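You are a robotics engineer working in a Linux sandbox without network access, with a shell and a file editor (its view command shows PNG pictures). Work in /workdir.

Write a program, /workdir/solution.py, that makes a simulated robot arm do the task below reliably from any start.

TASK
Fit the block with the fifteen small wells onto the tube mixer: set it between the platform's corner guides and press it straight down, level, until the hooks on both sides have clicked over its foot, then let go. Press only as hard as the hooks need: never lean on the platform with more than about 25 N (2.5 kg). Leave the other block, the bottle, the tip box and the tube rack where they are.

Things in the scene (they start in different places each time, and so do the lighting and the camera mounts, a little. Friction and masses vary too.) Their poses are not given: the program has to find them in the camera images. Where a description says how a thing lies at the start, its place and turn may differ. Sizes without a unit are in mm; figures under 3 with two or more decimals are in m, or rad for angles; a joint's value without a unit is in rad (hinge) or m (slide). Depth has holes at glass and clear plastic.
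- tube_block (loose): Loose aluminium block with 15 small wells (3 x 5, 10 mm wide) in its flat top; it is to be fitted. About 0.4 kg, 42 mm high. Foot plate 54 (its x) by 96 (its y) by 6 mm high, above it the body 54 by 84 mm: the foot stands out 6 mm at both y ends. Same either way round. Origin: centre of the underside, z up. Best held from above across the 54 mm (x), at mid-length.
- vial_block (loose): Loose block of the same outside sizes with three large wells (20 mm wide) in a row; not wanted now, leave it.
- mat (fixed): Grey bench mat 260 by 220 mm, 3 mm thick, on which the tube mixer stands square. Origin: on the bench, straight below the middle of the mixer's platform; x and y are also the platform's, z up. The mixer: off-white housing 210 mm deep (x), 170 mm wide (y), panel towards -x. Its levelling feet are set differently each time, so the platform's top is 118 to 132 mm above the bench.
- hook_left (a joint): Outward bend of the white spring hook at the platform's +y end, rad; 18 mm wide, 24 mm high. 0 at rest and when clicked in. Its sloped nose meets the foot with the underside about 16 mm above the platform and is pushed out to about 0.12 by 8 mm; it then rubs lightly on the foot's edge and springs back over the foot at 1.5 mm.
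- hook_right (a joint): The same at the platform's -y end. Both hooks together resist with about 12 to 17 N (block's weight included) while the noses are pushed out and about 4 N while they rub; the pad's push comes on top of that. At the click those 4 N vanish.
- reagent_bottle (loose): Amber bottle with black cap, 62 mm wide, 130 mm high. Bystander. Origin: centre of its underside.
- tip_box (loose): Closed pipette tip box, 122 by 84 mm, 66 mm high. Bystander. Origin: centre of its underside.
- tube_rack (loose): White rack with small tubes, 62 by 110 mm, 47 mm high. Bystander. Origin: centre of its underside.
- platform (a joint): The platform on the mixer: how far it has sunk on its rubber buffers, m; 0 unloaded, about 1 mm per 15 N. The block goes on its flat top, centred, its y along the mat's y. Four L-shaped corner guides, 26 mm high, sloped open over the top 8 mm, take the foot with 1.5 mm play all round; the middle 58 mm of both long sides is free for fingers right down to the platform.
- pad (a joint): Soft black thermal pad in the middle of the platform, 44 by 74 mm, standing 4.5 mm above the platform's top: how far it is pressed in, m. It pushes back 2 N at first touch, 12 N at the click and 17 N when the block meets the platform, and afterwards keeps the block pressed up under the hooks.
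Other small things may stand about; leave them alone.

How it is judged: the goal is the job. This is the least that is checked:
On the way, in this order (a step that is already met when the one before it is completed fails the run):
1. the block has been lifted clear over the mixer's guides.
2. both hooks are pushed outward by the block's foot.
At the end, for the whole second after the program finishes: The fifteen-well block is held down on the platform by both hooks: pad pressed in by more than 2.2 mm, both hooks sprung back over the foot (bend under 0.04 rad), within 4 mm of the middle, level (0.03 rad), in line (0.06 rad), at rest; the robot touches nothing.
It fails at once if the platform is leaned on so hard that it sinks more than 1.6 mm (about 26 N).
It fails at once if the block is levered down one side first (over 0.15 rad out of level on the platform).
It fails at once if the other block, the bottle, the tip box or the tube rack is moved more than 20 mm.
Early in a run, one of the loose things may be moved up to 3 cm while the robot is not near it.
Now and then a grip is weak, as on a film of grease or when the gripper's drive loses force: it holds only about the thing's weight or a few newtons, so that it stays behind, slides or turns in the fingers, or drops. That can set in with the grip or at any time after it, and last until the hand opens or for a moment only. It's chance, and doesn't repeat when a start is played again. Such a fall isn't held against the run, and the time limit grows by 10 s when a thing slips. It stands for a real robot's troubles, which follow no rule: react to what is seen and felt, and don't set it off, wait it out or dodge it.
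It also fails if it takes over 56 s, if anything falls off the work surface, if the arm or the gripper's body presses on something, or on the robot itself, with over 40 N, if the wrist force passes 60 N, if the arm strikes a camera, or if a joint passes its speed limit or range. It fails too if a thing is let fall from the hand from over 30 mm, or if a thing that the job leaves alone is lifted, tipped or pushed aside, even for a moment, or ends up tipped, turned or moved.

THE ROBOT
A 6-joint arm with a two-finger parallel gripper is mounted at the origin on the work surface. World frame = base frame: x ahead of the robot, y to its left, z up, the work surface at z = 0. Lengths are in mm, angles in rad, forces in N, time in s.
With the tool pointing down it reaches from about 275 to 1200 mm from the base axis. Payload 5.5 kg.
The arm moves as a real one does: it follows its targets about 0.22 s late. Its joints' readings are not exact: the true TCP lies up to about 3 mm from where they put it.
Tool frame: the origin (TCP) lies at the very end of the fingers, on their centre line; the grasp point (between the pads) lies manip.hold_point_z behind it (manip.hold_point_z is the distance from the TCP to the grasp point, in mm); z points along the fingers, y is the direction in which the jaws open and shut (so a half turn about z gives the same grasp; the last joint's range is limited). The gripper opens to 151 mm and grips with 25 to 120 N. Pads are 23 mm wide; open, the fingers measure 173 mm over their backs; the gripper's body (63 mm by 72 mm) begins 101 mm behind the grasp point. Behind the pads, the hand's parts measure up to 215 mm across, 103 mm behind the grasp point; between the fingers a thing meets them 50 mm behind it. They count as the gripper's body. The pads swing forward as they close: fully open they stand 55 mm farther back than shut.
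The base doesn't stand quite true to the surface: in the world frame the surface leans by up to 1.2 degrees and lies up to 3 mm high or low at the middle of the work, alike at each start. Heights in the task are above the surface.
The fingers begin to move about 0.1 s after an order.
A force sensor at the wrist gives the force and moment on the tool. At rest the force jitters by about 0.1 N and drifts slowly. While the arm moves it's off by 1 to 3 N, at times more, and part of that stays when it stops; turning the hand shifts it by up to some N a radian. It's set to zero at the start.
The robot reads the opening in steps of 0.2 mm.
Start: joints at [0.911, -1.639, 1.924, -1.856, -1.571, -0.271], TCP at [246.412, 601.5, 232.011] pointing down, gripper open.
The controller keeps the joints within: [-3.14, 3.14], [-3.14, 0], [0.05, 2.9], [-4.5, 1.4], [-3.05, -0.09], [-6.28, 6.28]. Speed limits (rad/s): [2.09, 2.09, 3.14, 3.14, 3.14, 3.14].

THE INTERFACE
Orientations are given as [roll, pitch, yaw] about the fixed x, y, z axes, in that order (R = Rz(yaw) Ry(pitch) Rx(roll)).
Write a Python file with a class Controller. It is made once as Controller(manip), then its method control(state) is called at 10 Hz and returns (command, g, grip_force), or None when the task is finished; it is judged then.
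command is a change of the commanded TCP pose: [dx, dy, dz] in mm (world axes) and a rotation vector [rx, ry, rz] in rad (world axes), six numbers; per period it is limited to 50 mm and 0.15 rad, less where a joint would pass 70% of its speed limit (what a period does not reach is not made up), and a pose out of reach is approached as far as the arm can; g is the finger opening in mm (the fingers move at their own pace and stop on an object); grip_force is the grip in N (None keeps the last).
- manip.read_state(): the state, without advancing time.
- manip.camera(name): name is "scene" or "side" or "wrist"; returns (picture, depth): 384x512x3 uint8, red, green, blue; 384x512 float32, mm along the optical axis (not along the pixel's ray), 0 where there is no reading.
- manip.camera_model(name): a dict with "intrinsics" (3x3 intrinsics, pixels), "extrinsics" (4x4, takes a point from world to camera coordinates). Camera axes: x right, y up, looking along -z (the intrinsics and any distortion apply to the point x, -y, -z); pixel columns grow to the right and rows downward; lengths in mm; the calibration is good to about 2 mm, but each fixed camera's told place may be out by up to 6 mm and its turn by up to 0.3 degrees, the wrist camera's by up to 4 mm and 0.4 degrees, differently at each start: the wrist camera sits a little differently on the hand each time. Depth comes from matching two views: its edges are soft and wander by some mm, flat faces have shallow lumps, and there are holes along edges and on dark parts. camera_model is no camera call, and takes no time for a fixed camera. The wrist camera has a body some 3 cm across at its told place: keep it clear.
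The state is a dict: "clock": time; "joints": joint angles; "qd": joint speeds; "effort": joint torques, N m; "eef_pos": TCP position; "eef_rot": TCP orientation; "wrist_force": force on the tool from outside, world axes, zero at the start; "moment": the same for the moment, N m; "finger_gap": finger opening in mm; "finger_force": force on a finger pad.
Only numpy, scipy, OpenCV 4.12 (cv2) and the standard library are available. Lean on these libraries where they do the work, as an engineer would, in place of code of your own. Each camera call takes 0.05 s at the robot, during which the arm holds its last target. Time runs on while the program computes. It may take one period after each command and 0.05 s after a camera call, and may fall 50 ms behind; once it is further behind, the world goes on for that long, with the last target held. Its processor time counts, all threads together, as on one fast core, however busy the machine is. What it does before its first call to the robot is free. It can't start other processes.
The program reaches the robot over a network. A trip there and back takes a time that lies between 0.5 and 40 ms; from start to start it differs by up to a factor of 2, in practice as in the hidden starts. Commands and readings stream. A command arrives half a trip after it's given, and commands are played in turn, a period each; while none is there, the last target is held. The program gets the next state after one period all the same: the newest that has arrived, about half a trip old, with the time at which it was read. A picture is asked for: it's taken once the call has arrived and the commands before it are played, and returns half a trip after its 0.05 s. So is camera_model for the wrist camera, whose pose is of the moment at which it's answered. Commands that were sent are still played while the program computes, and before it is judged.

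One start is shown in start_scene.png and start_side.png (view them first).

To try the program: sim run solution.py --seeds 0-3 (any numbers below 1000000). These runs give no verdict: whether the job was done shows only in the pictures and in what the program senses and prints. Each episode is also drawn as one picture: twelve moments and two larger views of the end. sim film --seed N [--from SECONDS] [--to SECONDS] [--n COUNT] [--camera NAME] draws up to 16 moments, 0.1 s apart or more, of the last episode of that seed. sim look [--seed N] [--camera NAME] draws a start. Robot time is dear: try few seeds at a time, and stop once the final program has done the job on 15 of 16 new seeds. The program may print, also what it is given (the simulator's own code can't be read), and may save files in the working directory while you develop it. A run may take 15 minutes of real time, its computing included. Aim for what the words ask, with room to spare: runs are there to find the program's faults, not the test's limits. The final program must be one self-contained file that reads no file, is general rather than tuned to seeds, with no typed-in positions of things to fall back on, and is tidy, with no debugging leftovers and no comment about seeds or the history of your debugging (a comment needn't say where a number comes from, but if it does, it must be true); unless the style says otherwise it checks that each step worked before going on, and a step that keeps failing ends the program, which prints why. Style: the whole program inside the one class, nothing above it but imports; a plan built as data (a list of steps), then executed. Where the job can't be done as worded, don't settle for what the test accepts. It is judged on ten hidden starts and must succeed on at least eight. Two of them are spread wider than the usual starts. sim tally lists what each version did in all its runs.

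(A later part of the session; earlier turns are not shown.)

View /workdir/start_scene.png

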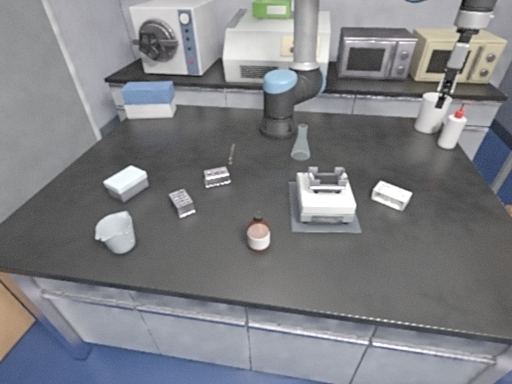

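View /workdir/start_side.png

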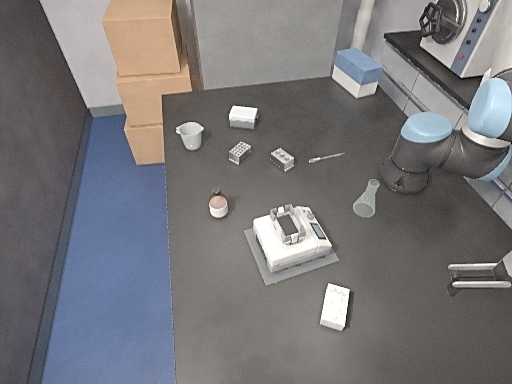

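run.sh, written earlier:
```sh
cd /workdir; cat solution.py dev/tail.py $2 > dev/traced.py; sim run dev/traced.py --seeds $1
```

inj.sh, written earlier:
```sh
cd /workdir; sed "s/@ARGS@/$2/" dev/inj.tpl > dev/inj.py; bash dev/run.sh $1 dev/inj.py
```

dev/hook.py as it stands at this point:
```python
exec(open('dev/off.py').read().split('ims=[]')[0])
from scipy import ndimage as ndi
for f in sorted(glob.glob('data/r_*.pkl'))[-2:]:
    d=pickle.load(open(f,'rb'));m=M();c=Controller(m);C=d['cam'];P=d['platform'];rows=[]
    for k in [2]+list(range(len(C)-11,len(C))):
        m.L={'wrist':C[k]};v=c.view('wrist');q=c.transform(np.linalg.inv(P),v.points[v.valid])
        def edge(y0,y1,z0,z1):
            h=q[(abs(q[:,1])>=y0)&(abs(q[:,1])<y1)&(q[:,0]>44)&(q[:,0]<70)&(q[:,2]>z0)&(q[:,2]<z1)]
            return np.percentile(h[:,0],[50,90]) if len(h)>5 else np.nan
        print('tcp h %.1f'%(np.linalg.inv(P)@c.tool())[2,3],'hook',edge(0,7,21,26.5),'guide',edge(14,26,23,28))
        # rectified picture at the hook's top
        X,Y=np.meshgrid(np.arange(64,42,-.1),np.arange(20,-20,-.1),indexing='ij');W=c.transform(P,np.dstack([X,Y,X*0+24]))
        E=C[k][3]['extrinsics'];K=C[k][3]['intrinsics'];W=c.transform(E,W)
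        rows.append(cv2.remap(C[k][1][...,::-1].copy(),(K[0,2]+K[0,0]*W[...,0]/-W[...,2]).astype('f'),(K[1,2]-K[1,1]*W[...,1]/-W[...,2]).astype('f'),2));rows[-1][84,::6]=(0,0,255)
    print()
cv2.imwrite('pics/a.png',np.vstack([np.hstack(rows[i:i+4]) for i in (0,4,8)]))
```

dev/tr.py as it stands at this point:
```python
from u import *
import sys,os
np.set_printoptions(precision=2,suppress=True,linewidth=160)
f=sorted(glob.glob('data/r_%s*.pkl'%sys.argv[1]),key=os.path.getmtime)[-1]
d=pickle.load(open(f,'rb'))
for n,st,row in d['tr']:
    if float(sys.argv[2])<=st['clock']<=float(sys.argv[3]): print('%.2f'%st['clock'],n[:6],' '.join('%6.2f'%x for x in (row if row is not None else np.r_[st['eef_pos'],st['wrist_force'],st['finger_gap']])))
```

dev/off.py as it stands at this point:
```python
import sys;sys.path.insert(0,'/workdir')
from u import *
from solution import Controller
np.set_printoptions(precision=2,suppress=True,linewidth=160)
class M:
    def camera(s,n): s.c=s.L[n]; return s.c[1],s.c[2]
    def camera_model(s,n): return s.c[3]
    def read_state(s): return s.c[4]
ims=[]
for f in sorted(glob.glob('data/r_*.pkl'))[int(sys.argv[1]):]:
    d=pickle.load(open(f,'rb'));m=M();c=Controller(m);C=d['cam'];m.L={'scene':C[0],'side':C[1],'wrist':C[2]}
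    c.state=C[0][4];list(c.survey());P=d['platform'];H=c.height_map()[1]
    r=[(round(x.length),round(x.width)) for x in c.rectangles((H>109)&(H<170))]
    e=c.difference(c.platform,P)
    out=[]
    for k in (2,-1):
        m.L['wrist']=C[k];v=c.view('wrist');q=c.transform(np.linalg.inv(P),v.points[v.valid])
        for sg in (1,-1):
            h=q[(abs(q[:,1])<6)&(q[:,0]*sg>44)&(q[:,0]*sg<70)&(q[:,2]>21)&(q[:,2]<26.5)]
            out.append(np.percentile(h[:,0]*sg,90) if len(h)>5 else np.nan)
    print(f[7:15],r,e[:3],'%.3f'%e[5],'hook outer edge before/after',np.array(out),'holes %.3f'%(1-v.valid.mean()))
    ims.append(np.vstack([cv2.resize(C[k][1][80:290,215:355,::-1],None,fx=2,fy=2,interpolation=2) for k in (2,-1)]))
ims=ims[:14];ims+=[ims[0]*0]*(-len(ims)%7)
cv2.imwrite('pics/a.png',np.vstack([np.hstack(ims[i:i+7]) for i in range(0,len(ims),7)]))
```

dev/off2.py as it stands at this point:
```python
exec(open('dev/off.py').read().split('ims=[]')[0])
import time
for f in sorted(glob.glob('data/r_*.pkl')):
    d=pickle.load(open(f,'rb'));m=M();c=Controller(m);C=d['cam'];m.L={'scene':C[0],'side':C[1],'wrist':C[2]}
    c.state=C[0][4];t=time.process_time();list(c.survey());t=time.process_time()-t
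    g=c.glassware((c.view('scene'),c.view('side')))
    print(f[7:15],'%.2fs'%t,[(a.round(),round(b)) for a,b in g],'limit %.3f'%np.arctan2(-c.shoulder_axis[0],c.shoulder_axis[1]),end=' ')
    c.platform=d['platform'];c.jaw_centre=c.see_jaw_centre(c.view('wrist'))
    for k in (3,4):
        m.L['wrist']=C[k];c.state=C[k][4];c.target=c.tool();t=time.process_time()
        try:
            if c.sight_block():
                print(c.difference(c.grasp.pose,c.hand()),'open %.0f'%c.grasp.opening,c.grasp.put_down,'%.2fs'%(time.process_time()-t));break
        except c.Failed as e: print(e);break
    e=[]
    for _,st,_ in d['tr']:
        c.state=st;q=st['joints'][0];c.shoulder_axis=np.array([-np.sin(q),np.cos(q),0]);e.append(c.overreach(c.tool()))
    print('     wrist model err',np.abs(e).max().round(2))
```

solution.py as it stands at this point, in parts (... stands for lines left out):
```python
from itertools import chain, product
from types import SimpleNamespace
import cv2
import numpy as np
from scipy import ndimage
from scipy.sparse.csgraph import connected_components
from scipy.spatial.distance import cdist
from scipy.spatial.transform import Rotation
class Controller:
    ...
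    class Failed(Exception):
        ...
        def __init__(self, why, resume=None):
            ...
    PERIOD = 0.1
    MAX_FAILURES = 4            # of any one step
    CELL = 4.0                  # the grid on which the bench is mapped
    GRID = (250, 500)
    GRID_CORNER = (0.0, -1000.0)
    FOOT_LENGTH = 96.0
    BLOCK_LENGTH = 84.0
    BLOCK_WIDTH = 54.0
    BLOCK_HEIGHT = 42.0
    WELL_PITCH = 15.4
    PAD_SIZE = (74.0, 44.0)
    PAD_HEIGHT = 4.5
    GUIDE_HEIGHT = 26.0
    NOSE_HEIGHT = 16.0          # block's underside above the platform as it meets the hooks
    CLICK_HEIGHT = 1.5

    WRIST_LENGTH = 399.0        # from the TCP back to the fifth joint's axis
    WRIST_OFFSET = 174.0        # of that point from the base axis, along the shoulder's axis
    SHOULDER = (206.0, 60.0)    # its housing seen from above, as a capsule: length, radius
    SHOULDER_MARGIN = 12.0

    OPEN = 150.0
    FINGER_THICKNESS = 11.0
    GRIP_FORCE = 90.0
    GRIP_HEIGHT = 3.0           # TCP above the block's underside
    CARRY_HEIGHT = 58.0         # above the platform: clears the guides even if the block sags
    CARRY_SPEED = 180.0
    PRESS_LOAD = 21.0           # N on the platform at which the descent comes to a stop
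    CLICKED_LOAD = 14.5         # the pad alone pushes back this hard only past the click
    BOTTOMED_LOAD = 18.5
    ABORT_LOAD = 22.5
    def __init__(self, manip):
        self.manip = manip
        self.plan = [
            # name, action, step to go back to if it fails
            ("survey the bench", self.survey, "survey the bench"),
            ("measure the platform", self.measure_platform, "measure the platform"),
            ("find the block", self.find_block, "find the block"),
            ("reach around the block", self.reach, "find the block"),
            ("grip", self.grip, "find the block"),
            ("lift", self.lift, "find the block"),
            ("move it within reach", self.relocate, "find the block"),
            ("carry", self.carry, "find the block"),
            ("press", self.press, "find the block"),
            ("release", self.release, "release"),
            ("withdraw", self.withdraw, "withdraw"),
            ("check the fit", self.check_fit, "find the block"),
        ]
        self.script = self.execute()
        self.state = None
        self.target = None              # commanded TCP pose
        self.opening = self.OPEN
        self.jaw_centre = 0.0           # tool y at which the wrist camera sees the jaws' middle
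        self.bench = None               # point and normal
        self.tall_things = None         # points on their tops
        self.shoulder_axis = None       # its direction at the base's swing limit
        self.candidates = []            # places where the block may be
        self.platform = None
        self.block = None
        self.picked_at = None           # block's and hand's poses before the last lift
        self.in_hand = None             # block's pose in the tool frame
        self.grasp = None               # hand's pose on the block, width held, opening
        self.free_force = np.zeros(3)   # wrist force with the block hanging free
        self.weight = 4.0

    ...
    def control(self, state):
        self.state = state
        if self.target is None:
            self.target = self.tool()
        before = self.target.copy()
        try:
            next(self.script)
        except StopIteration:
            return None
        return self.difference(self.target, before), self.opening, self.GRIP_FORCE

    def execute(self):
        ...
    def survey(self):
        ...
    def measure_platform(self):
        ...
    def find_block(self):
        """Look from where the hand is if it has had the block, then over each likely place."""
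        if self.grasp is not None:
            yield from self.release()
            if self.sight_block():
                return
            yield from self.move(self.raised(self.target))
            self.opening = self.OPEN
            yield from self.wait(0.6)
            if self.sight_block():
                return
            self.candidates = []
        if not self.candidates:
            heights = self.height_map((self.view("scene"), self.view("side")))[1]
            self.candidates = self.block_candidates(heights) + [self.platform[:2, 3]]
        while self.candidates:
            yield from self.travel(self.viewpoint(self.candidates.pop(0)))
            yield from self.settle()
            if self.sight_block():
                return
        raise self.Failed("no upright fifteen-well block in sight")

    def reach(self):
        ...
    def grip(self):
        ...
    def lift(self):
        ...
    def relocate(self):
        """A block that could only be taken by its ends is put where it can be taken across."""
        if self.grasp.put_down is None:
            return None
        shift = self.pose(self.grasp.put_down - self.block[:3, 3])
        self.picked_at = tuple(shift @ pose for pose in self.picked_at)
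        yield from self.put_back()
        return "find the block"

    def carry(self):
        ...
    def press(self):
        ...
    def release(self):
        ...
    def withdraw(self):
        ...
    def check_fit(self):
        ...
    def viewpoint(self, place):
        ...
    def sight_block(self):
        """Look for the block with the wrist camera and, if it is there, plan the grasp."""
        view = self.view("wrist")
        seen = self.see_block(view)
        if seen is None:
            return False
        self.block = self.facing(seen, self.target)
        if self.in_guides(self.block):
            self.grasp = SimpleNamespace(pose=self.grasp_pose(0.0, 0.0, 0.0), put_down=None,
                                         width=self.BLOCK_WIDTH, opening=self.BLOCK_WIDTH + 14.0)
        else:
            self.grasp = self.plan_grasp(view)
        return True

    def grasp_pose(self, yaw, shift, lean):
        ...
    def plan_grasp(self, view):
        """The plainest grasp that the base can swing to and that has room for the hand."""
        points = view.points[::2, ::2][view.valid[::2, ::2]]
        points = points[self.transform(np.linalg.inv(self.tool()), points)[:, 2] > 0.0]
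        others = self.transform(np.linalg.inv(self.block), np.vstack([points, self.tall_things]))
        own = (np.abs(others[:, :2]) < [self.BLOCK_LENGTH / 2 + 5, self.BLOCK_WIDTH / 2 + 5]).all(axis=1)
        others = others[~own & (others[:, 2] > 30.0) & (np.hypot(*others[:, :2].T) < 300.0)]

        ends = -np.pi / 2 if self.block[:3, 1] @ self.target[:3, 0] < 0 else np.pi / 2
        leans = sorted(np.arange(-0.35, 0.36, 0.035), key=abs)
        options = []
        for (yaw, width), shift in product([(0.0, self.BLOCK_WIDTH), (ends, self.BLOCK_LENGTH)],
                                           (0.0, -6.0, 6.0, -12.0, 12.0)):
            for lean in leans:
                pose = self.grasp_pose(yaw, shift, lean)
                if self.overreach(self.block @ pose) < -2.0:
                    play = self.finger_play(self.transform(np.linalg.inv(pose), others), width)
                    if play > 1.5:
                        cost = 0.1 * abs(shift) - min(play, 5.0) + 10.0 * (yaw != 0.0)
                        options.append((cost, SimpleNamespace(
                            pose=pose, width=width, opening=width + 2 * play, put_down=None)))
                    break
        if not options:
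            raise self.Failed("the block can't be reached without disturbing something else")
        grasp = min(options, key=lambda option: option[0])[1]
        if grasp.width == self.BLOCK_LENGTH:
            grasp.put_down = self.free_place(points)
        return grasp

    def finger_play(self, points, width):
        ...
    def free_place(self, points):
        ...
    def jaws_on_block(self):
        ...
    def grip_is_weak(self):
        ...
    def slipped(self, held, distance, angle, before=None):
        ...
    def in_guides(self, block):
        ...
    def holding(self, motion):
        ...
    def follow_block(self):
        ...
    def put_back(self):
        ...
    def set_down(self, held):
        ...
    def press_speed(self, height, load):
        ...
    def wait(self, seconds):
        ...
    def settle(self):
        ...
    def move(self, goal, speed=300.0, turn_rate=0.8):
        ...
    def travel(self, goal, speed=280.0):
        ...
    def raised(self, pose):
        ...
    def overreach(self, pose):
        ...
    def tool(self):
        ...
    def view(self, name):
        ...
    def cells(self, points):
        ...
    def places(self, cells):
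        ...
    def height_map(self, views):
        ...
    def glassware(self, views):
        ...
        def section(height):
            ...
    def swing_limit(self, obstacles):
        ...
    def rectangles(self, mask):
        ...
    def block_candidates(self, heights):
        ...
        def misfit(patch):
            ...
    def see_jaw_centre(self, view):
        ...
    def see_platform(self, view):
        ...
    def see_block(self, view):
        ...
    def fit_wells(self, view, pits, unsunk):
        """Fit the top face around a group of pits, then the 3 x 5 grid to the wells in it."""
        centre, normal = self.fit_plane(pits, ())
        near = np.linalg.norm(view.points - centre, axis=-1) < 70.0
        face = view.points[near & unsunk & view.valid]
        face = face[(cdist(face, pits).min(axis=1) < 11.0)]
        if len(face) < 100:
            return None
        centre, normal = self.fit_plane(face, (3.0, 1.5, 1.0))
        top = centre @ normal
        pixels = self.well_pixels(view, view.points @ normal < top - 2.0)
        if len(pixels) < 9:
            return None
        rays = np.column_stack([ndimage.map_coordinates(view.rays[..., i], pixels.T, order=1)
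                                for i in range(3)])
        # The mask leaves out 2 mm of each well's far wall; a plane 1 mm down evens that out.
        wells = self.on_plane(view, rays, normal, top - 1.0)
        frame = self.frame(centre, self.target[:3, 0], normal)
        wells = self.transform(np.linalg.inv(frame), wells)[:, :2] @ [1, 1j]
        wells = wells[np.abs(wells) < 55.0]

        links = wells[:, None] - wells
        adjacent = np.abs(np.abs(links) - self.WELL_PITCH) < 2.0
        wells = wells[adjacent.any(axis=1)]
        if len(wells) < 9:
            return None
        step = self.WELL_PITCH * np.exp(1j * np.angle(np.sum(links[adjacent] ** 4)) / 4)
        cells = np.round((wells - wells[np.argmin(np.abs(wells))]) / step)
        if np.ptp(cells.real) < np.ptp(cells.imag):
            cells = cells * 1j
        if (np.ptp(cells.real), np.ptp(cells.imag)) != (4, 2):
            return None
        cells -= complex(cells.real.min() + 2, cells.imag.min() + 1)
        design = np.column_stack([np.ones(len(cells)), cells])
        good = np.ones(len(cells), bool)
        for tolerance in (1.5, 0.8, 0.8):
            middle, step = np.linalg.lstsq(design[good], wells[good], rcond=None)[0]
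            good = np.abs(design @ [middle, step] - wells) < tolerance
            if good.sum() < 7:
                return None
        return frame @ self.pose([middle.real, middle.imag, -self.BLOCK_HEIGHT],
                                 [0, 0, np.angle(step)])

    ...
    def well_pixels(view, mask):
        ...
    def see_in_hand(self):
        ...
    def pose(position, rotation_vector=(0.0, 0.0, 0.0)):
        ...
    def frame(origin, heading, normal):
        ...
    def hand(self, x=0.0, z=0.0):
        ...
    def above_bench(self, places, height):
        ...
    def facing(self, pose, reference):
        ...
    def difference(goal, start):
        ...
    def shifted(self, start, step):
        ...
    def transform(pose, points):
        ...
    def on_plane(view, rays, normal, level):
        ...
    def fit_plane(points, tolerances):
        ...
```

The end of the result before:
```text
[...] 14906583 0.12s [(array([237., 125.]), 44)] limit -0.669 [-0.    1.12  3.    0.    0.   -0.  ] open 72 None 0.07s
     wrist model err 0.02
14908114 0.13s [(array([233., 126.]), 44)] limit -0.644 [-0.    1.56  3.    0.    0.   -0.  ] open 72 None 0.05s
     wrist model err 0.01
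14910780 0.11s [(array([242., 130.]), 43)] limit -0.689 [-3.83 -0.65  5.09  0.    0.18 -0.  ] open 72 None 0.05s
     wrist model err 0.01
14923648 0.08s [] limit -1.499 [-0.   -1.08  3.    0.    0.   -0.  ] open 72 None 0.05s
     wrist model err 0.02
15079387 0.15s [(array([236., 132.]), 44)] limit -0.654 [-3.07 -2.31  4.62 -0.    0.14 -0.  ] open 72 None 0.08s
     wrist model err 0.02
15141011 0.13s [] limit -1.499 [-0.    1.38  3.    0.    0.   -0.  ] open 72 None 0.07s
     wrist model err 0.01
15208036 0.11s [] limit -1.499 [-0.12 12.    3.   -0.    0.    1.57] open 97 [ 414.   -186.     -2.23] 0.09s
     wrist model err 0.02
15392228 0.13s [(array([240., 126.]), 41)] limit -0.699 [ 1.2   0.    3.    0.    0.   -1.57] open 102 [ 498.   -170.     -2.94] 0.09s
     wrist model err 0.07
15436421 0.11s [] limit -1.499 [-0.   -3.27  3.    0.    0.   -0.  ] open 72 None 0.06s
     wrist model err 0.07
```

```bash
cd /workdir; cat > dev/off3.py <<'E'
exec(open('dev/off.py').read().split('ims=[]')[0])
ims=[]
for f in [glob.glob('data/r_%s*'%t)[0] for t in ('15208036','15392228','14868160')]:
    d=pickle.load(open(f,'rb'));m=M();c=Controller(m);C=d['cam'];m.L={'scene':C[0],'side':C[1],'wrist':C[2]}
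    c.state=C[0][4];list(c.survey());c.platform=d['platform']
    m.L['wrist']=C[3];c.state=C[3][4];c.target=c.tool();c.sight_block();v=c.view('wrist')
    I=np.zeros((640,640,3),np.uint8)
    for P,col in ((v.points[v.valid],None),(c.tall_things,(0,0,255))):
        q=c.transform(np.linalg.inv(c.block),P);q=q[(abs(q[:,:2])<79).all(1)&(q[:,2]>30)&(q[:,2]<120)]
        for x,y,z in q: cv2.circle(I,(int(320-4*y),int(320-4*x)),1,col or (255,int(np.clip((z-30)*20,0,255)),0),-1)
    cv2.rectangle(I,(320-128,320-188),(320+128,320+188),(0,255,0));ims.append(I)
cv2.imwrite('pics/a.png',np.hstack(ims))
E
python3 dev/off3.py
```

View /workdir/pics/a.png

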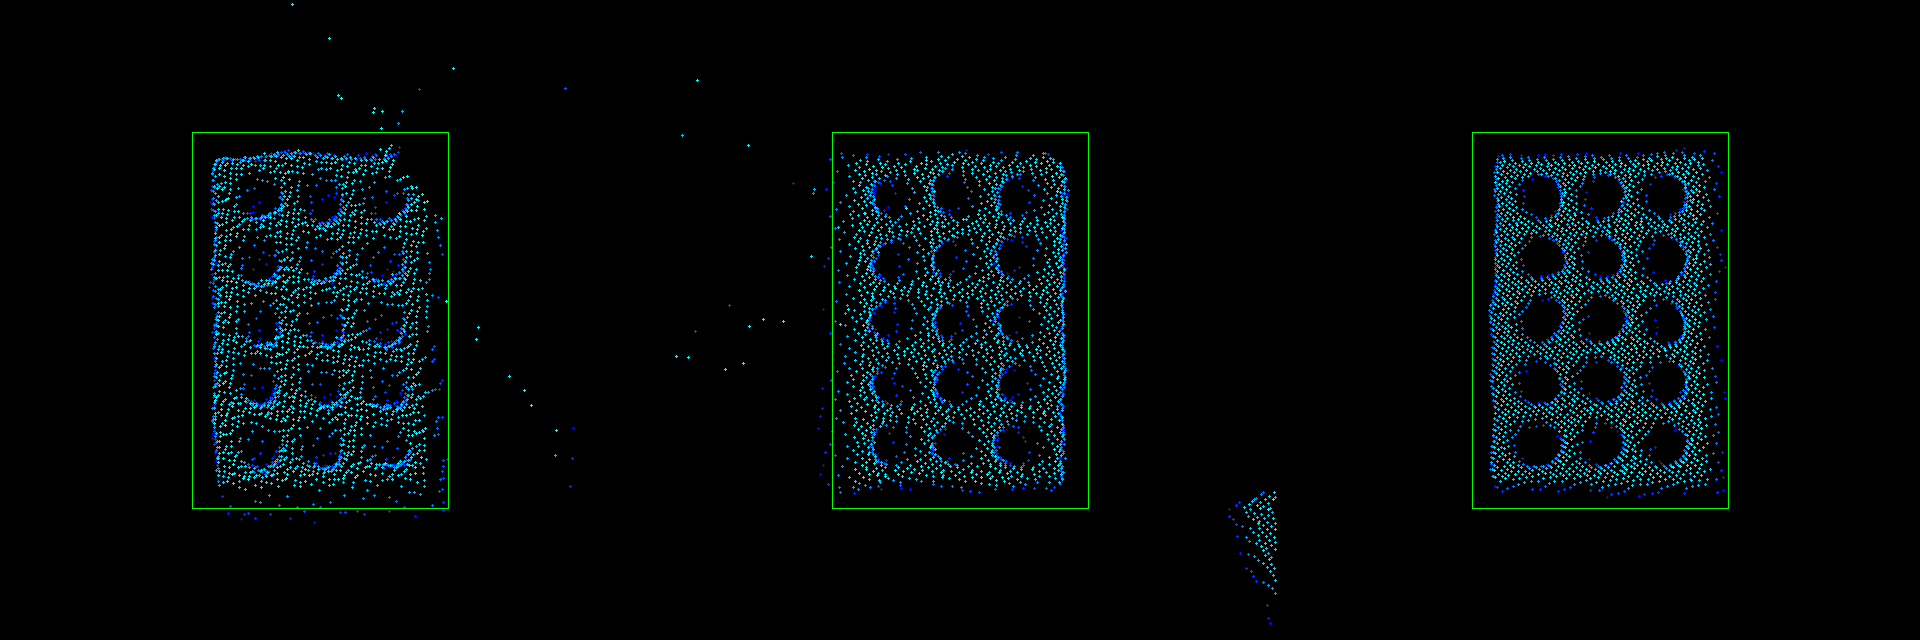

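```bash
cd /workdir; python3 - <<'E'
s=open('solution.py').read()
def rep(a,b,n=1):
    global s
    assert s.count(a)==n,(a,s.count(a))
    s=s.replace(a,b)
rep('''    SHOULDER = (206.0, 60.0)    # its housing seen from above, as a capsule: length, radius
    SHOULDER_MARGIN = 12.0
''','''    SHOULDER = (206.0, 48.0)    # length and radius of a capsule for its housing's underside
    SHOULDER_MARGIN = 10.0
''')
rep('''        points = view.points[::2, ::2][view.valid[::2, ::2]]
''','''        jump = cv2.morphologyEx(view.points[..., 2].astype(np.float32), cv2.MORPH_GRADIENT,
                                np.ones((3, 3), np.uint8))
        points = view.points[::2, ::2][(view.valid & (jump < 8.0))[::2, ::2]]
''')
rep('''            yield from self.release()
            if self.sight_block():''','''            self.candidates = []
            yield from self.release()
            if self.sight_block():''')
rep('''                return
            self.candidates = []
        if not''','''                return
        if not''')
rep('''        """Look for the block with the wrist camera and, if it is there, plan the grasp."""
''','''        """Plan the grasp if the block is below the hand; if it is seen aside, note where."""
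''')
rep('''        self.block = self.facing(seen, self.target)
        if self.in_guides''','''        middle = self.transform(seen, np.array([0.0, 0.0, self.BLOCK_HEIGHT]))
        if np.hypot(*self.transform(np.linalg.inv(self.tool()), middle)[:2]) > 50.0:
            self.candidates[:1] = [middle[:2]]
            return False
        self.block = self.facing(seen, self.target)
        if self.in_guides''')
rep("self.candidates[:1] = [middle[:2]]","self.candidates.insert(0, middle[:2])")
open('solution.py','w').write(s)
E
sed -i 's/> 50.0:/> 50.0:/' solution.py; sed 's/^import time/import time;exec(open("solution.py").read().replace("[:2]) > 50.0","[:2]) > 500.0"))/' dev/off2.py > dev/off2b.py; OMP_NUM_THREADS=1 python3 dev/off2b.py | grep -v wrist;  bash dev/inj.sh 13 "'carry',3.4,0.2,56"; bash dev/run.sh 6-7; sim tally | tail -3
```

```text
14773529 0.15s [(array([235., 128.]), 44)] limit -0.729 [-0.    1.45  3.    0.    0.   -0.  ] open 72 None 0.08s
14868160 0.13s [] limit -1.499 [-0.   0.9  3.   0.   0.  -0. ] open 72 None 0.08s
14868183 0.10s [] limit -1.499 [-0.   -2.38  3.    0.    0.   -0.  ] open 72 None 0.06s
14868392 0.10s [(array([233., 126.]), 42)] limit -0.734 [-0.    0.34  3.    0.    0.   -0.  ] open 72 None 0.06s
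14868452 0.13s [(array([239., 127.]), 44)] limit -0.749 [-0.    0.12  3.    0.    0.   -0.  ] open 72 None 0.07s
14906583 0.11s [(array([237., 125.]), 44)] limit -0.744 [-0.    1.12  3.    0.    0.   -0.  ] open 72 None 0.07s
14908114 0.11s [(array([233., 126.]), 44)] limit -0.719 [-0.    1.56  3.    0.    0.   -0.  ] open 72 None 0.06s
14910780 0.11s [(array([242., 130.]), 43)] limit -0.769 [-1.54 -0.65  3.75 -0.    0.07 -0.  ] open 72 None 0.07s
14923648 0.09s [] limit -1.499 [-0.   -1.08  3.    0.    0.   -0.  ] open 72 None 0.06s
15079387 0.11s [(array([236., 132.]), 44)] limit -0.729 [-0.77 -2.31  3.36  0.    0.04  0.  ] open 72 None 0.08s
15141011 0.12s [] limit -1.499 [-0.    1.38  3.    0.    0.   -0.  ] open 72 None 0.08s
15208036 0.12s [] limit -1.499 [-0.    0.12  3.    0.    0.   -0.  ] open 72 None 0.07s
15392228 0.11s [(array([240., 126.]), 41)] limit -0.774 [-0.   1.2  3.   0.   0.  -0. ] open 72 None 0.06s
15436421 0.09s [] limit -1.499 [-0.   -3.27  3.    0.    0.   -0.  ] open 72 None 0.04s
seed 13: ran (28.04 s, 0.18 s of it while the program computed)
  peaks (forces smoothed over 0.04 s; joint_speed as a share of its limit): {'wrist_N': 12.59, 'joint_speed': 0.41}
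  printed:
    plat [547.97  78.12 127.88] [ -3.39 -20.01] jaw 2.38 limit -0.744 cands [[486.0, -258.0], [618.0, -214.0], [531.0, 451.0]]
    6.1 block [ 486.43 -284.16   -3.09] [-0.   -0.03] yaw 0.06 grasp [-5.34  2.38  6.11  0.    0.25  0.  ] open 72 None
    12.4 grip in hand (array([6.54, 2.47, 5.56]), array([ -0.11, 243.41,  -3.5 ])) ff 93
    13.4 lift in hand (array([6.71, 2.69, 5.61]), array([ -3.82, 246.11,  -3.09])) ff 94
    inject at 16.8 [544.02  70.98 192.37]
    17.1 carry in hand None ff 0
    17.6 s: 'carry' failed: the block has dropped
    18.6 block [548.19  81.55 129.45] [-0.   -0.02] yaw 1.42 grasp [0.   2.38 3.   0.   0.   0.  ] open 68 None
    22.7 grip in hand (array([-0.4 ,  2.45,  3.9 ]), array([-1.34, -1.01, -1.72])) ff 93
    SEAT [ 2.37 -0.08  1.91] [ 0.53 -1.29  3.93]
    26.7 s: the block is fitted.
    press: max load 14.9, max nose 0.0, min h -0.35, lateral [0.32 4.33] W 3.4
    min q1 -0.744 log 15876803_29138 [('surve', 0.0), ('measu', 0.2), ('find ', 3.8), ('reach', 6.1), ('grip', 11.0), ('lift', 12.4), ('move ', 13.4), ('carry', 13.4), ('find ', 17.6), ('reach', 18.6), ('grip', 21.4), ('press', 22.7), ('relea', 24.5), ('withd', 25.2), ('check', 26.5)]
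seed 13 drawn, picture: /workdir/pics/film_26_13.png
1 run
seed 6: ran (48.38 s, 0.17 s of it while the program computed)
  peaks (forces smoothed over 0.04 s; joint_speed as a share of its limit): {'wrist_N': 11.67, 'joint_speed': 0.42}
  printed:
    plat [502.67 208.45 131.1 ] [  3.64 -14.02] jaw 1.49 limit -0.719 cands [[456.0, -212.0], [602.0, -140.0], [502.0, 466.0]]
    11.6 s: 'find the block' failed: no upright fifteen-well block in sight
    22.1 s: 'find the block' failed: no upright fifteen-well block in sight
    26.9 block [ 620.54 -144.35   -0.32] [-0.   -0.02] yaw 1.74 grasp [-0.    1.49  3.    0.    0.   -0.  ] open 72 None
    31.7 grip in hand (array([0.07, 1.53, 3.89]), array([-4.82, -2.73, -4.47])) ff 93
    32.5 lift in hand (array([0.11, 1.4 , 3.96]), array([-2.76, -1.11, -6.62])) ff 95
    36.3 carry in hand (array([0.08, 1.58, 3.99]), array([-5.7 , -0.98, -5.72])) ff 95
    37.5 carry in hand (array([0.05, 1.61, 3.96]), array([-6.36, -0.77, -6.  ])) ff 95
    SEAT [0.31 0.63 1.98] [ 1.94 -5.43 -4.13]
    47.0 s: the block is fitted.
    press: max load 14.8, max nose 13.3, min h -0.02, lateral [2.8  5.79] W 4.3
    min q1 -0.719 log 15929946_30373 [('surve', 0.0), ('measu', 0.2), ('find ', 3.3), ('find ', 11.6), ('find ', 22.1), ('reach', 26.9), ('grip', 30.3), ('lift', 31.7), ('move ', 32.5), ('carry', 32.5), ('press', 37.5), ('relea', 44.8), ('withd', 45.6), ('check', 46.8)]
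seed 7: ran (30.16 s, 0.13 s of it while the program computed)
  peaks (forces smoothed over 0.04 s; joint_speed as a share of its limit): {'wrist_N': 11.47, 'joint_speed': 0.39}
  printed:
    plat [563.37 185.32 118.38] [  0.39 -12.16] jaw -0.64 limit -0.769 cands [[468.0, -203.0], [618.0, -208.0], [470.0, 464.0]]
    9.1 block [ 458.22 -216.07   -4.22] [-0.   -0.02] yaw 1.35 grasp [-1.54 -0.64  3.75 -0.    0.07 -0.  ] open 72 None
    13.3 grip in hand (array([ 1.85, -0.64,  4.21]), array([-2.34, 70.62,  3.78])) ff 92
    14.2 lift in hand (array([ 1.84, -0.72,  4.31]), array([-1.29, 69.64,  2.19])) ff 94
    18.2 carry in hand (array([ 1.9 , -0.64,  4.3 ]), array([-1.91, 70.62,  3.7 ])) ff 94
    19.4 carry in hand (array([ 1.82, -0.61,  4.33]), array([-2.25, 68.6 ,  3.35])) ff 94
    SEAT [0.13 0.69 1.97] [ 1.48 -0.96  2.66]
    28.8 s: the block is fitted.
    press: max load 14.8, max nose 12.8, min h 0.14, lateral [2.78 4.57] W 4.4
    min q1 -0.769 log 15929930_30372 [('surve', 0.0), ('measu', 0.2), ('find ', 3.5), ('reach', 9.1), ('grip', 12.0), ('lift', 13.3), ('move ', 14.2), ('carry', 14.2), ('press', 19.4), ('relea', 26.4), ('withd', 27.2), ('check', 28.6)]
seed 6 drawn, picture: /workdir/pics/film_28_6.png
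seed 7 drawn, picture: /workdir/pics/film_28_7.png
2 run
version 11, dev/traced.py: 1 runs, on seeds 13; peak wrist force 13 N, highest fall 31 mm, largest shift of a thing to be left alone 0 mm
version 12, dev/traced.py: 2 runs, on seeds 6-7; peak wrist force 12 N, highest fall 0 mm, largest shift of a thing to be left alone 0 mm
The program as it stands hasn't run.
```

```bash
cd /workdir; cat > dev/off4.py <<'E'
exec(open('dev/off.py').read().split('ims=[]')[0])
import sys
ims=[]
def tr(fr,ev,arg):
    if fr.f_code.co_name=='fit_wells':
        def loc(fr,ev,arg):
            if ev=='return':
                L=fr.f_locals;print('   ret line',fr.f_lineno,arg is not None,'pits',len(L['pits']),L.get('normal'),'pixels',len(L.get('pixels',[])),'wells',len(L.get('wells',[])),L.get('good',np.zeros(0)).sum())
            return loc
        return loc
for f in [glob.glob('data/r_%s*'%t)[0] for t in ('15929946','15929930')]:
    d=pickle.load(open(f,'rb'));m=M();c=Controller(m);C=[x for x in d['cam'] if x[0]=='wrist']
    for x in C[1:9 if '946' in f else 4]:
        m.L={'wrist':x};v=c.view('wrist');c.target=c.tool();print(x[4]['clock'],x[4]['eef_pos']);sys.settrace(tr);b=c.see_block(v);sys.settrace(None)
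        z=v.points[...,2].astype('f');sunk=cv2.morphologyEx(z,cv2.MORPH_BLACKHAT,np.ones((23,23),np.uint8))
        im=x[1][...,::-1].copy();im[sunk>5]=(0,0,255)
        for r,q in c.well_pixels(v,sunk>5):cv2.circle(im,(int(q),int(r)),2,(0,255,0),-1)
        ims.append(im)
ims+=[ims[0]*0]*(-len(ims)%4)
cv2.imwrite('pics/a.png',np.vstack([np.hstack(ims[i:i+4]) for i in range(0,len(ims),4)]))
E
python3 dev/off4.py; grep -n "return None" solution.py
```

View /workdir/pics/a.png

```text
5.9083 [ 462.58 -204.39  188.76]
   ret line 744 True pits 15 [ 0.   -0.02  1.  ] pixels 9 wells 9 9
7.4917 [ 620.26 -147.14  189.1 ]
   ret line 729 False pits 15 [-0.   -0.02  1.  ] pixels 10 wells 7 0.0
8.575 [ 602.05 -140.01  189.11]
   ret line 735 False pits 15 [ 0.   -0.02  1.  ] pixels 9 wells 9 0.0
11.5583 [502.01 465.92 189.08]
14.875 [ 460.54 -202.46  188.78]
   ret line 744 True pits 15 [ 0.   -0.02  1.  ] pixels 12 wells 12 12
16.4583 [ 620.18 -147.22  189.09]
   ret line 729 False pits 15 [ 0.   -0.02  1.  ] pixels 10 wells 7 0.0
17.1417 [ 622.47 -143.43  189.1 ]
   ret line 716 False pits 15 [-0.   -0.02  1.  ] pixels 6 wells 0 0.0
20.225 [506.01 465.94 189.1 ]
5.95 [ 468.47 -202.82  176.37]
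   ret line 735 False pits 16 [-0.01 -0.02  1.  ] pixels 10 wells 10 0.0
7.525 [ 617.88 -208.01  176.38]
   ret line 744 True pits 14 [-0.02 -0.01  1.  ] pixels 14 wells 14 11
9.1 [ 461.25 -213.71  176.35]
   ret line 744 True pits 16 [-0.   -0.02  1.  ] pixels 12 wells 12 12
106:            return None
232:            return None
693:            return None
702:        return None
711:            return None
716:            return None
729:            return None
735:            return None
743:                return None
761:            return None
```

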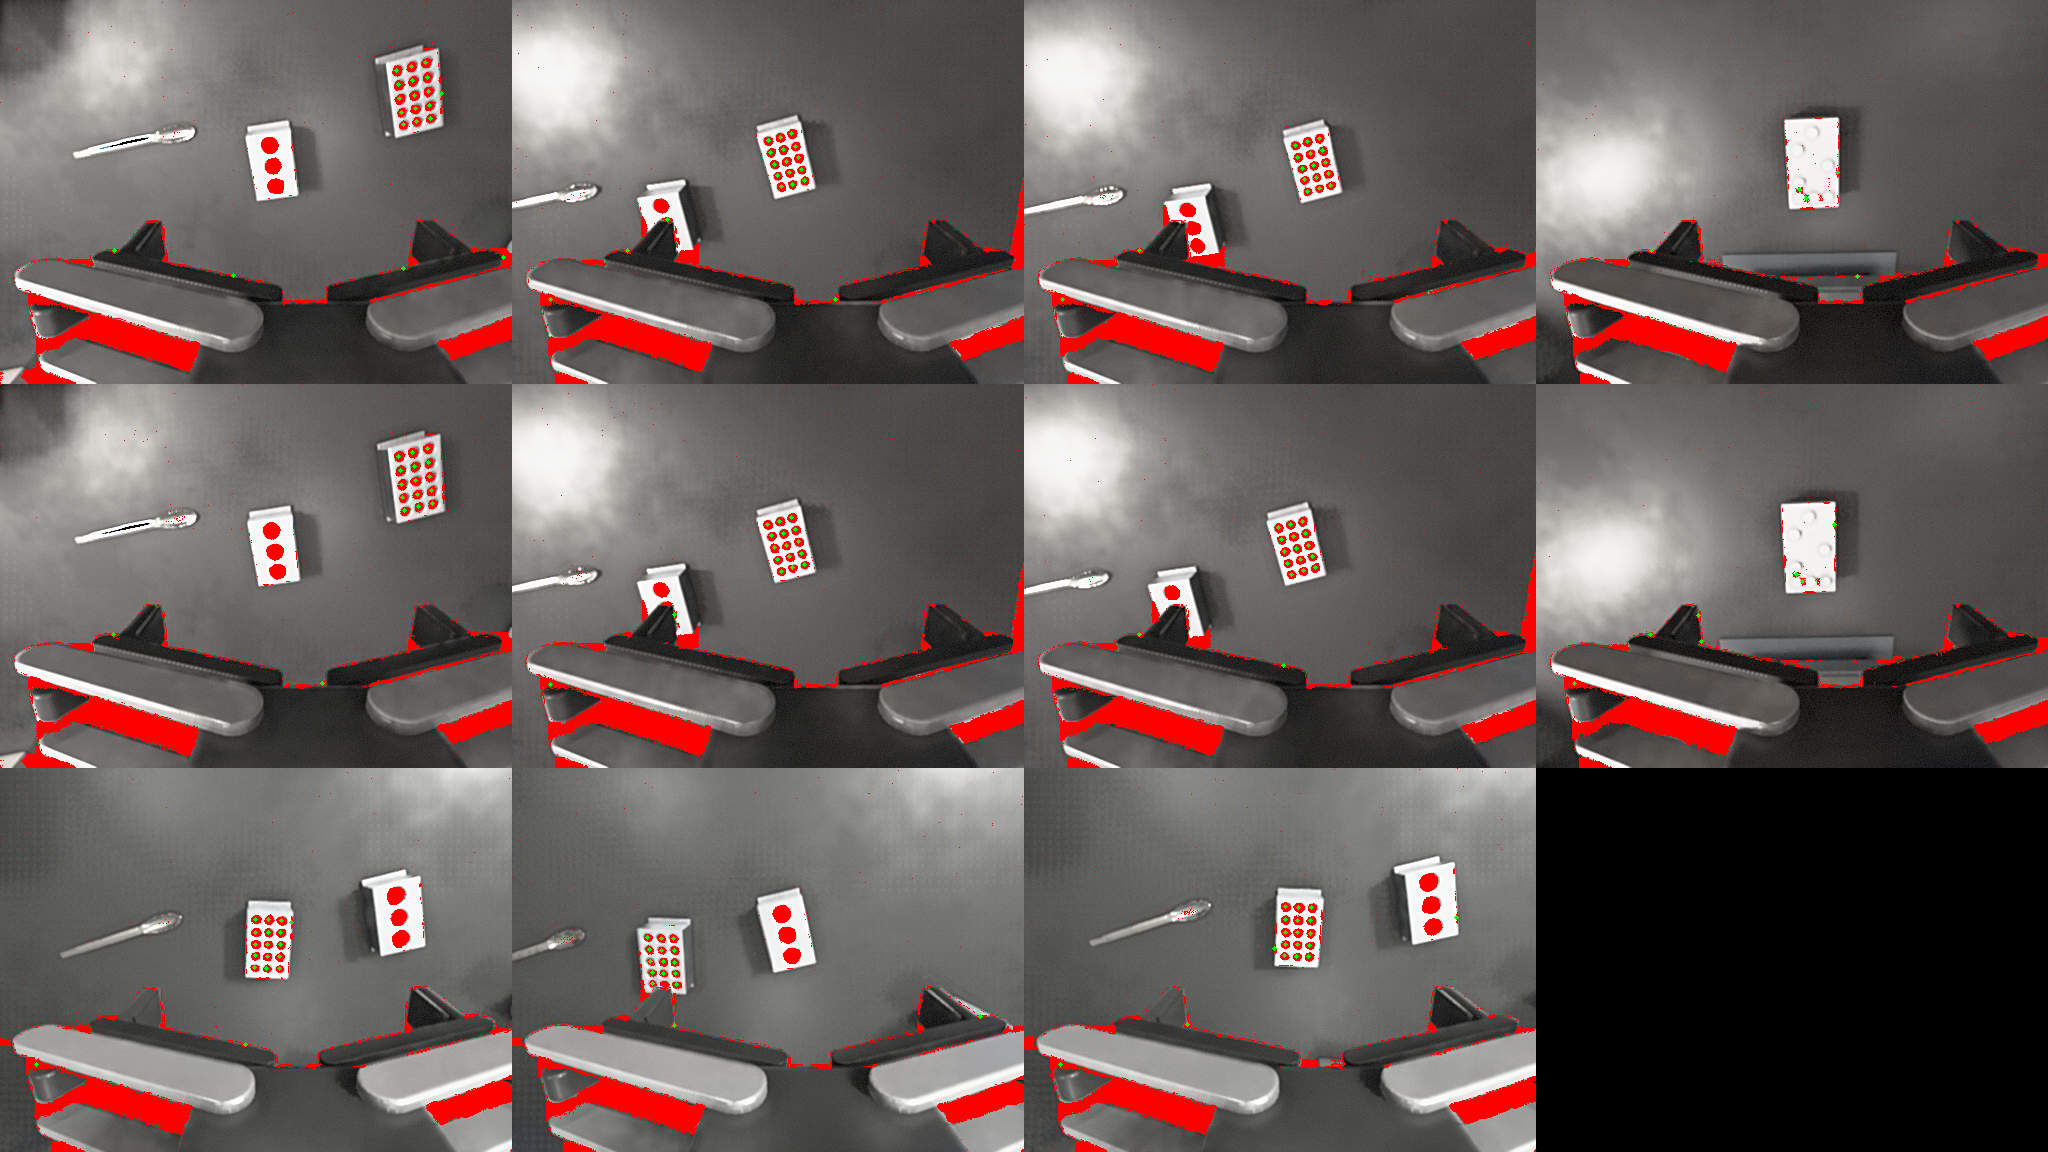

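```bash
cd /workdir; python3 - <<'E'
s=open('solution.py').read()
def rep(a,b,n=1):
    global s
    assert s.count(a)==n,(a,s.count(a))
    s=s.replace(a,b)
rep('''        pixels = self.well_pixels(view, view.points @ normal < top - 2.0)
''','''        # A shallow cut shows the rims best, but from afar they blur and need a deeper one.
        below = top - view.points @ normal
        around = ndimage.maximum_filter(near, size=9)
        cut, pixels = max(((cut, self.well_pixels(view, around & (below > cut)))
                           for cut in (2.0, 4.0, 6.0)), key=lambda c: min(len(c[1]), 14))
''')
rep('''        # The mask leaves out 2 mm of each well's far wall; a plane 1 mm down evens that out.
        wells = self.on_plane(view, rays, normal, top - 1.0)
''','''        # The cut leaves out the top of each well's far wall; a plane halfway down evens that out.
        wells = self.on_plane(view, rays, normal, top - cut / 2)
''')
rep('''        around = ndimage.maximum_filter(near, size=9)
''','')
rep("around & (below > cut)","below > cut")
rep("SHOULDER_MARGIN = 10.0","SHOULDER_MARGIN = 13.0")
open('solution.py','w').write(s)
E
cat > dev/off5.py <<'E'
exec(open('dev/off.py').read().split('ims=[]')[0])
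import sys,time,collections
info=[]
def tr(fr,ev,arg):
    if fr.f_code.co_name=='fit_wells':
        def loc(fr,ev,arg):
            if ev=='return':
                L=fr.f_locals;info.append((fr.f_lineno,len(L['pits']),L.get('cut'),len(L.get('pixels',[])),int(L.get('good',np.zeros(0)).sum())))
            return loc
        return loc
cnt=collections.Counter()
for f in sorted(glob.glob('data/r_*'))[int(sys.argv[1]):]:
    d=pickle.load(open(f,'rb'));m=M();c=Controller(m);C=[x for x in d['cam'] if x[0]=='wrist']
    for x in C:
        m.L={'wrist':x};v=c.view('wrist');c.target=c.tool();info.clear();sys.settrace(tr);b=c.see_block(v);sys.settrace(None)
        if b is None and info: print(f[7:15],x[4]['clock'],x[4]['eef_pos'],info)
        if b is not None: cnt[(info[-1][2],info[-1][4])]+=1
        else: cnt['none']+=1
print(sorted(cnt.items(),key=str))
E
python3 dev/off5.py 0
```

```text
14773529 5.7833 [ 486.82 -190.35  171.29] [(719, 6, 4.0, 8, 0)]
15208036 17.7583 [408.92 226.17 192.22] [(738, 14, 4.0, 15, 0)]
[('none', 24), ((2.0, 11), 1), ((2.0, 13), 12), ((2.0, 14), 151), ((2.0, 15), 26), ((2.0, 9), 1), ((4.0, 11), 2), ((4.0, 13), 2), ((4.0, 14), 5), ((4.0, 15), 14)]
```

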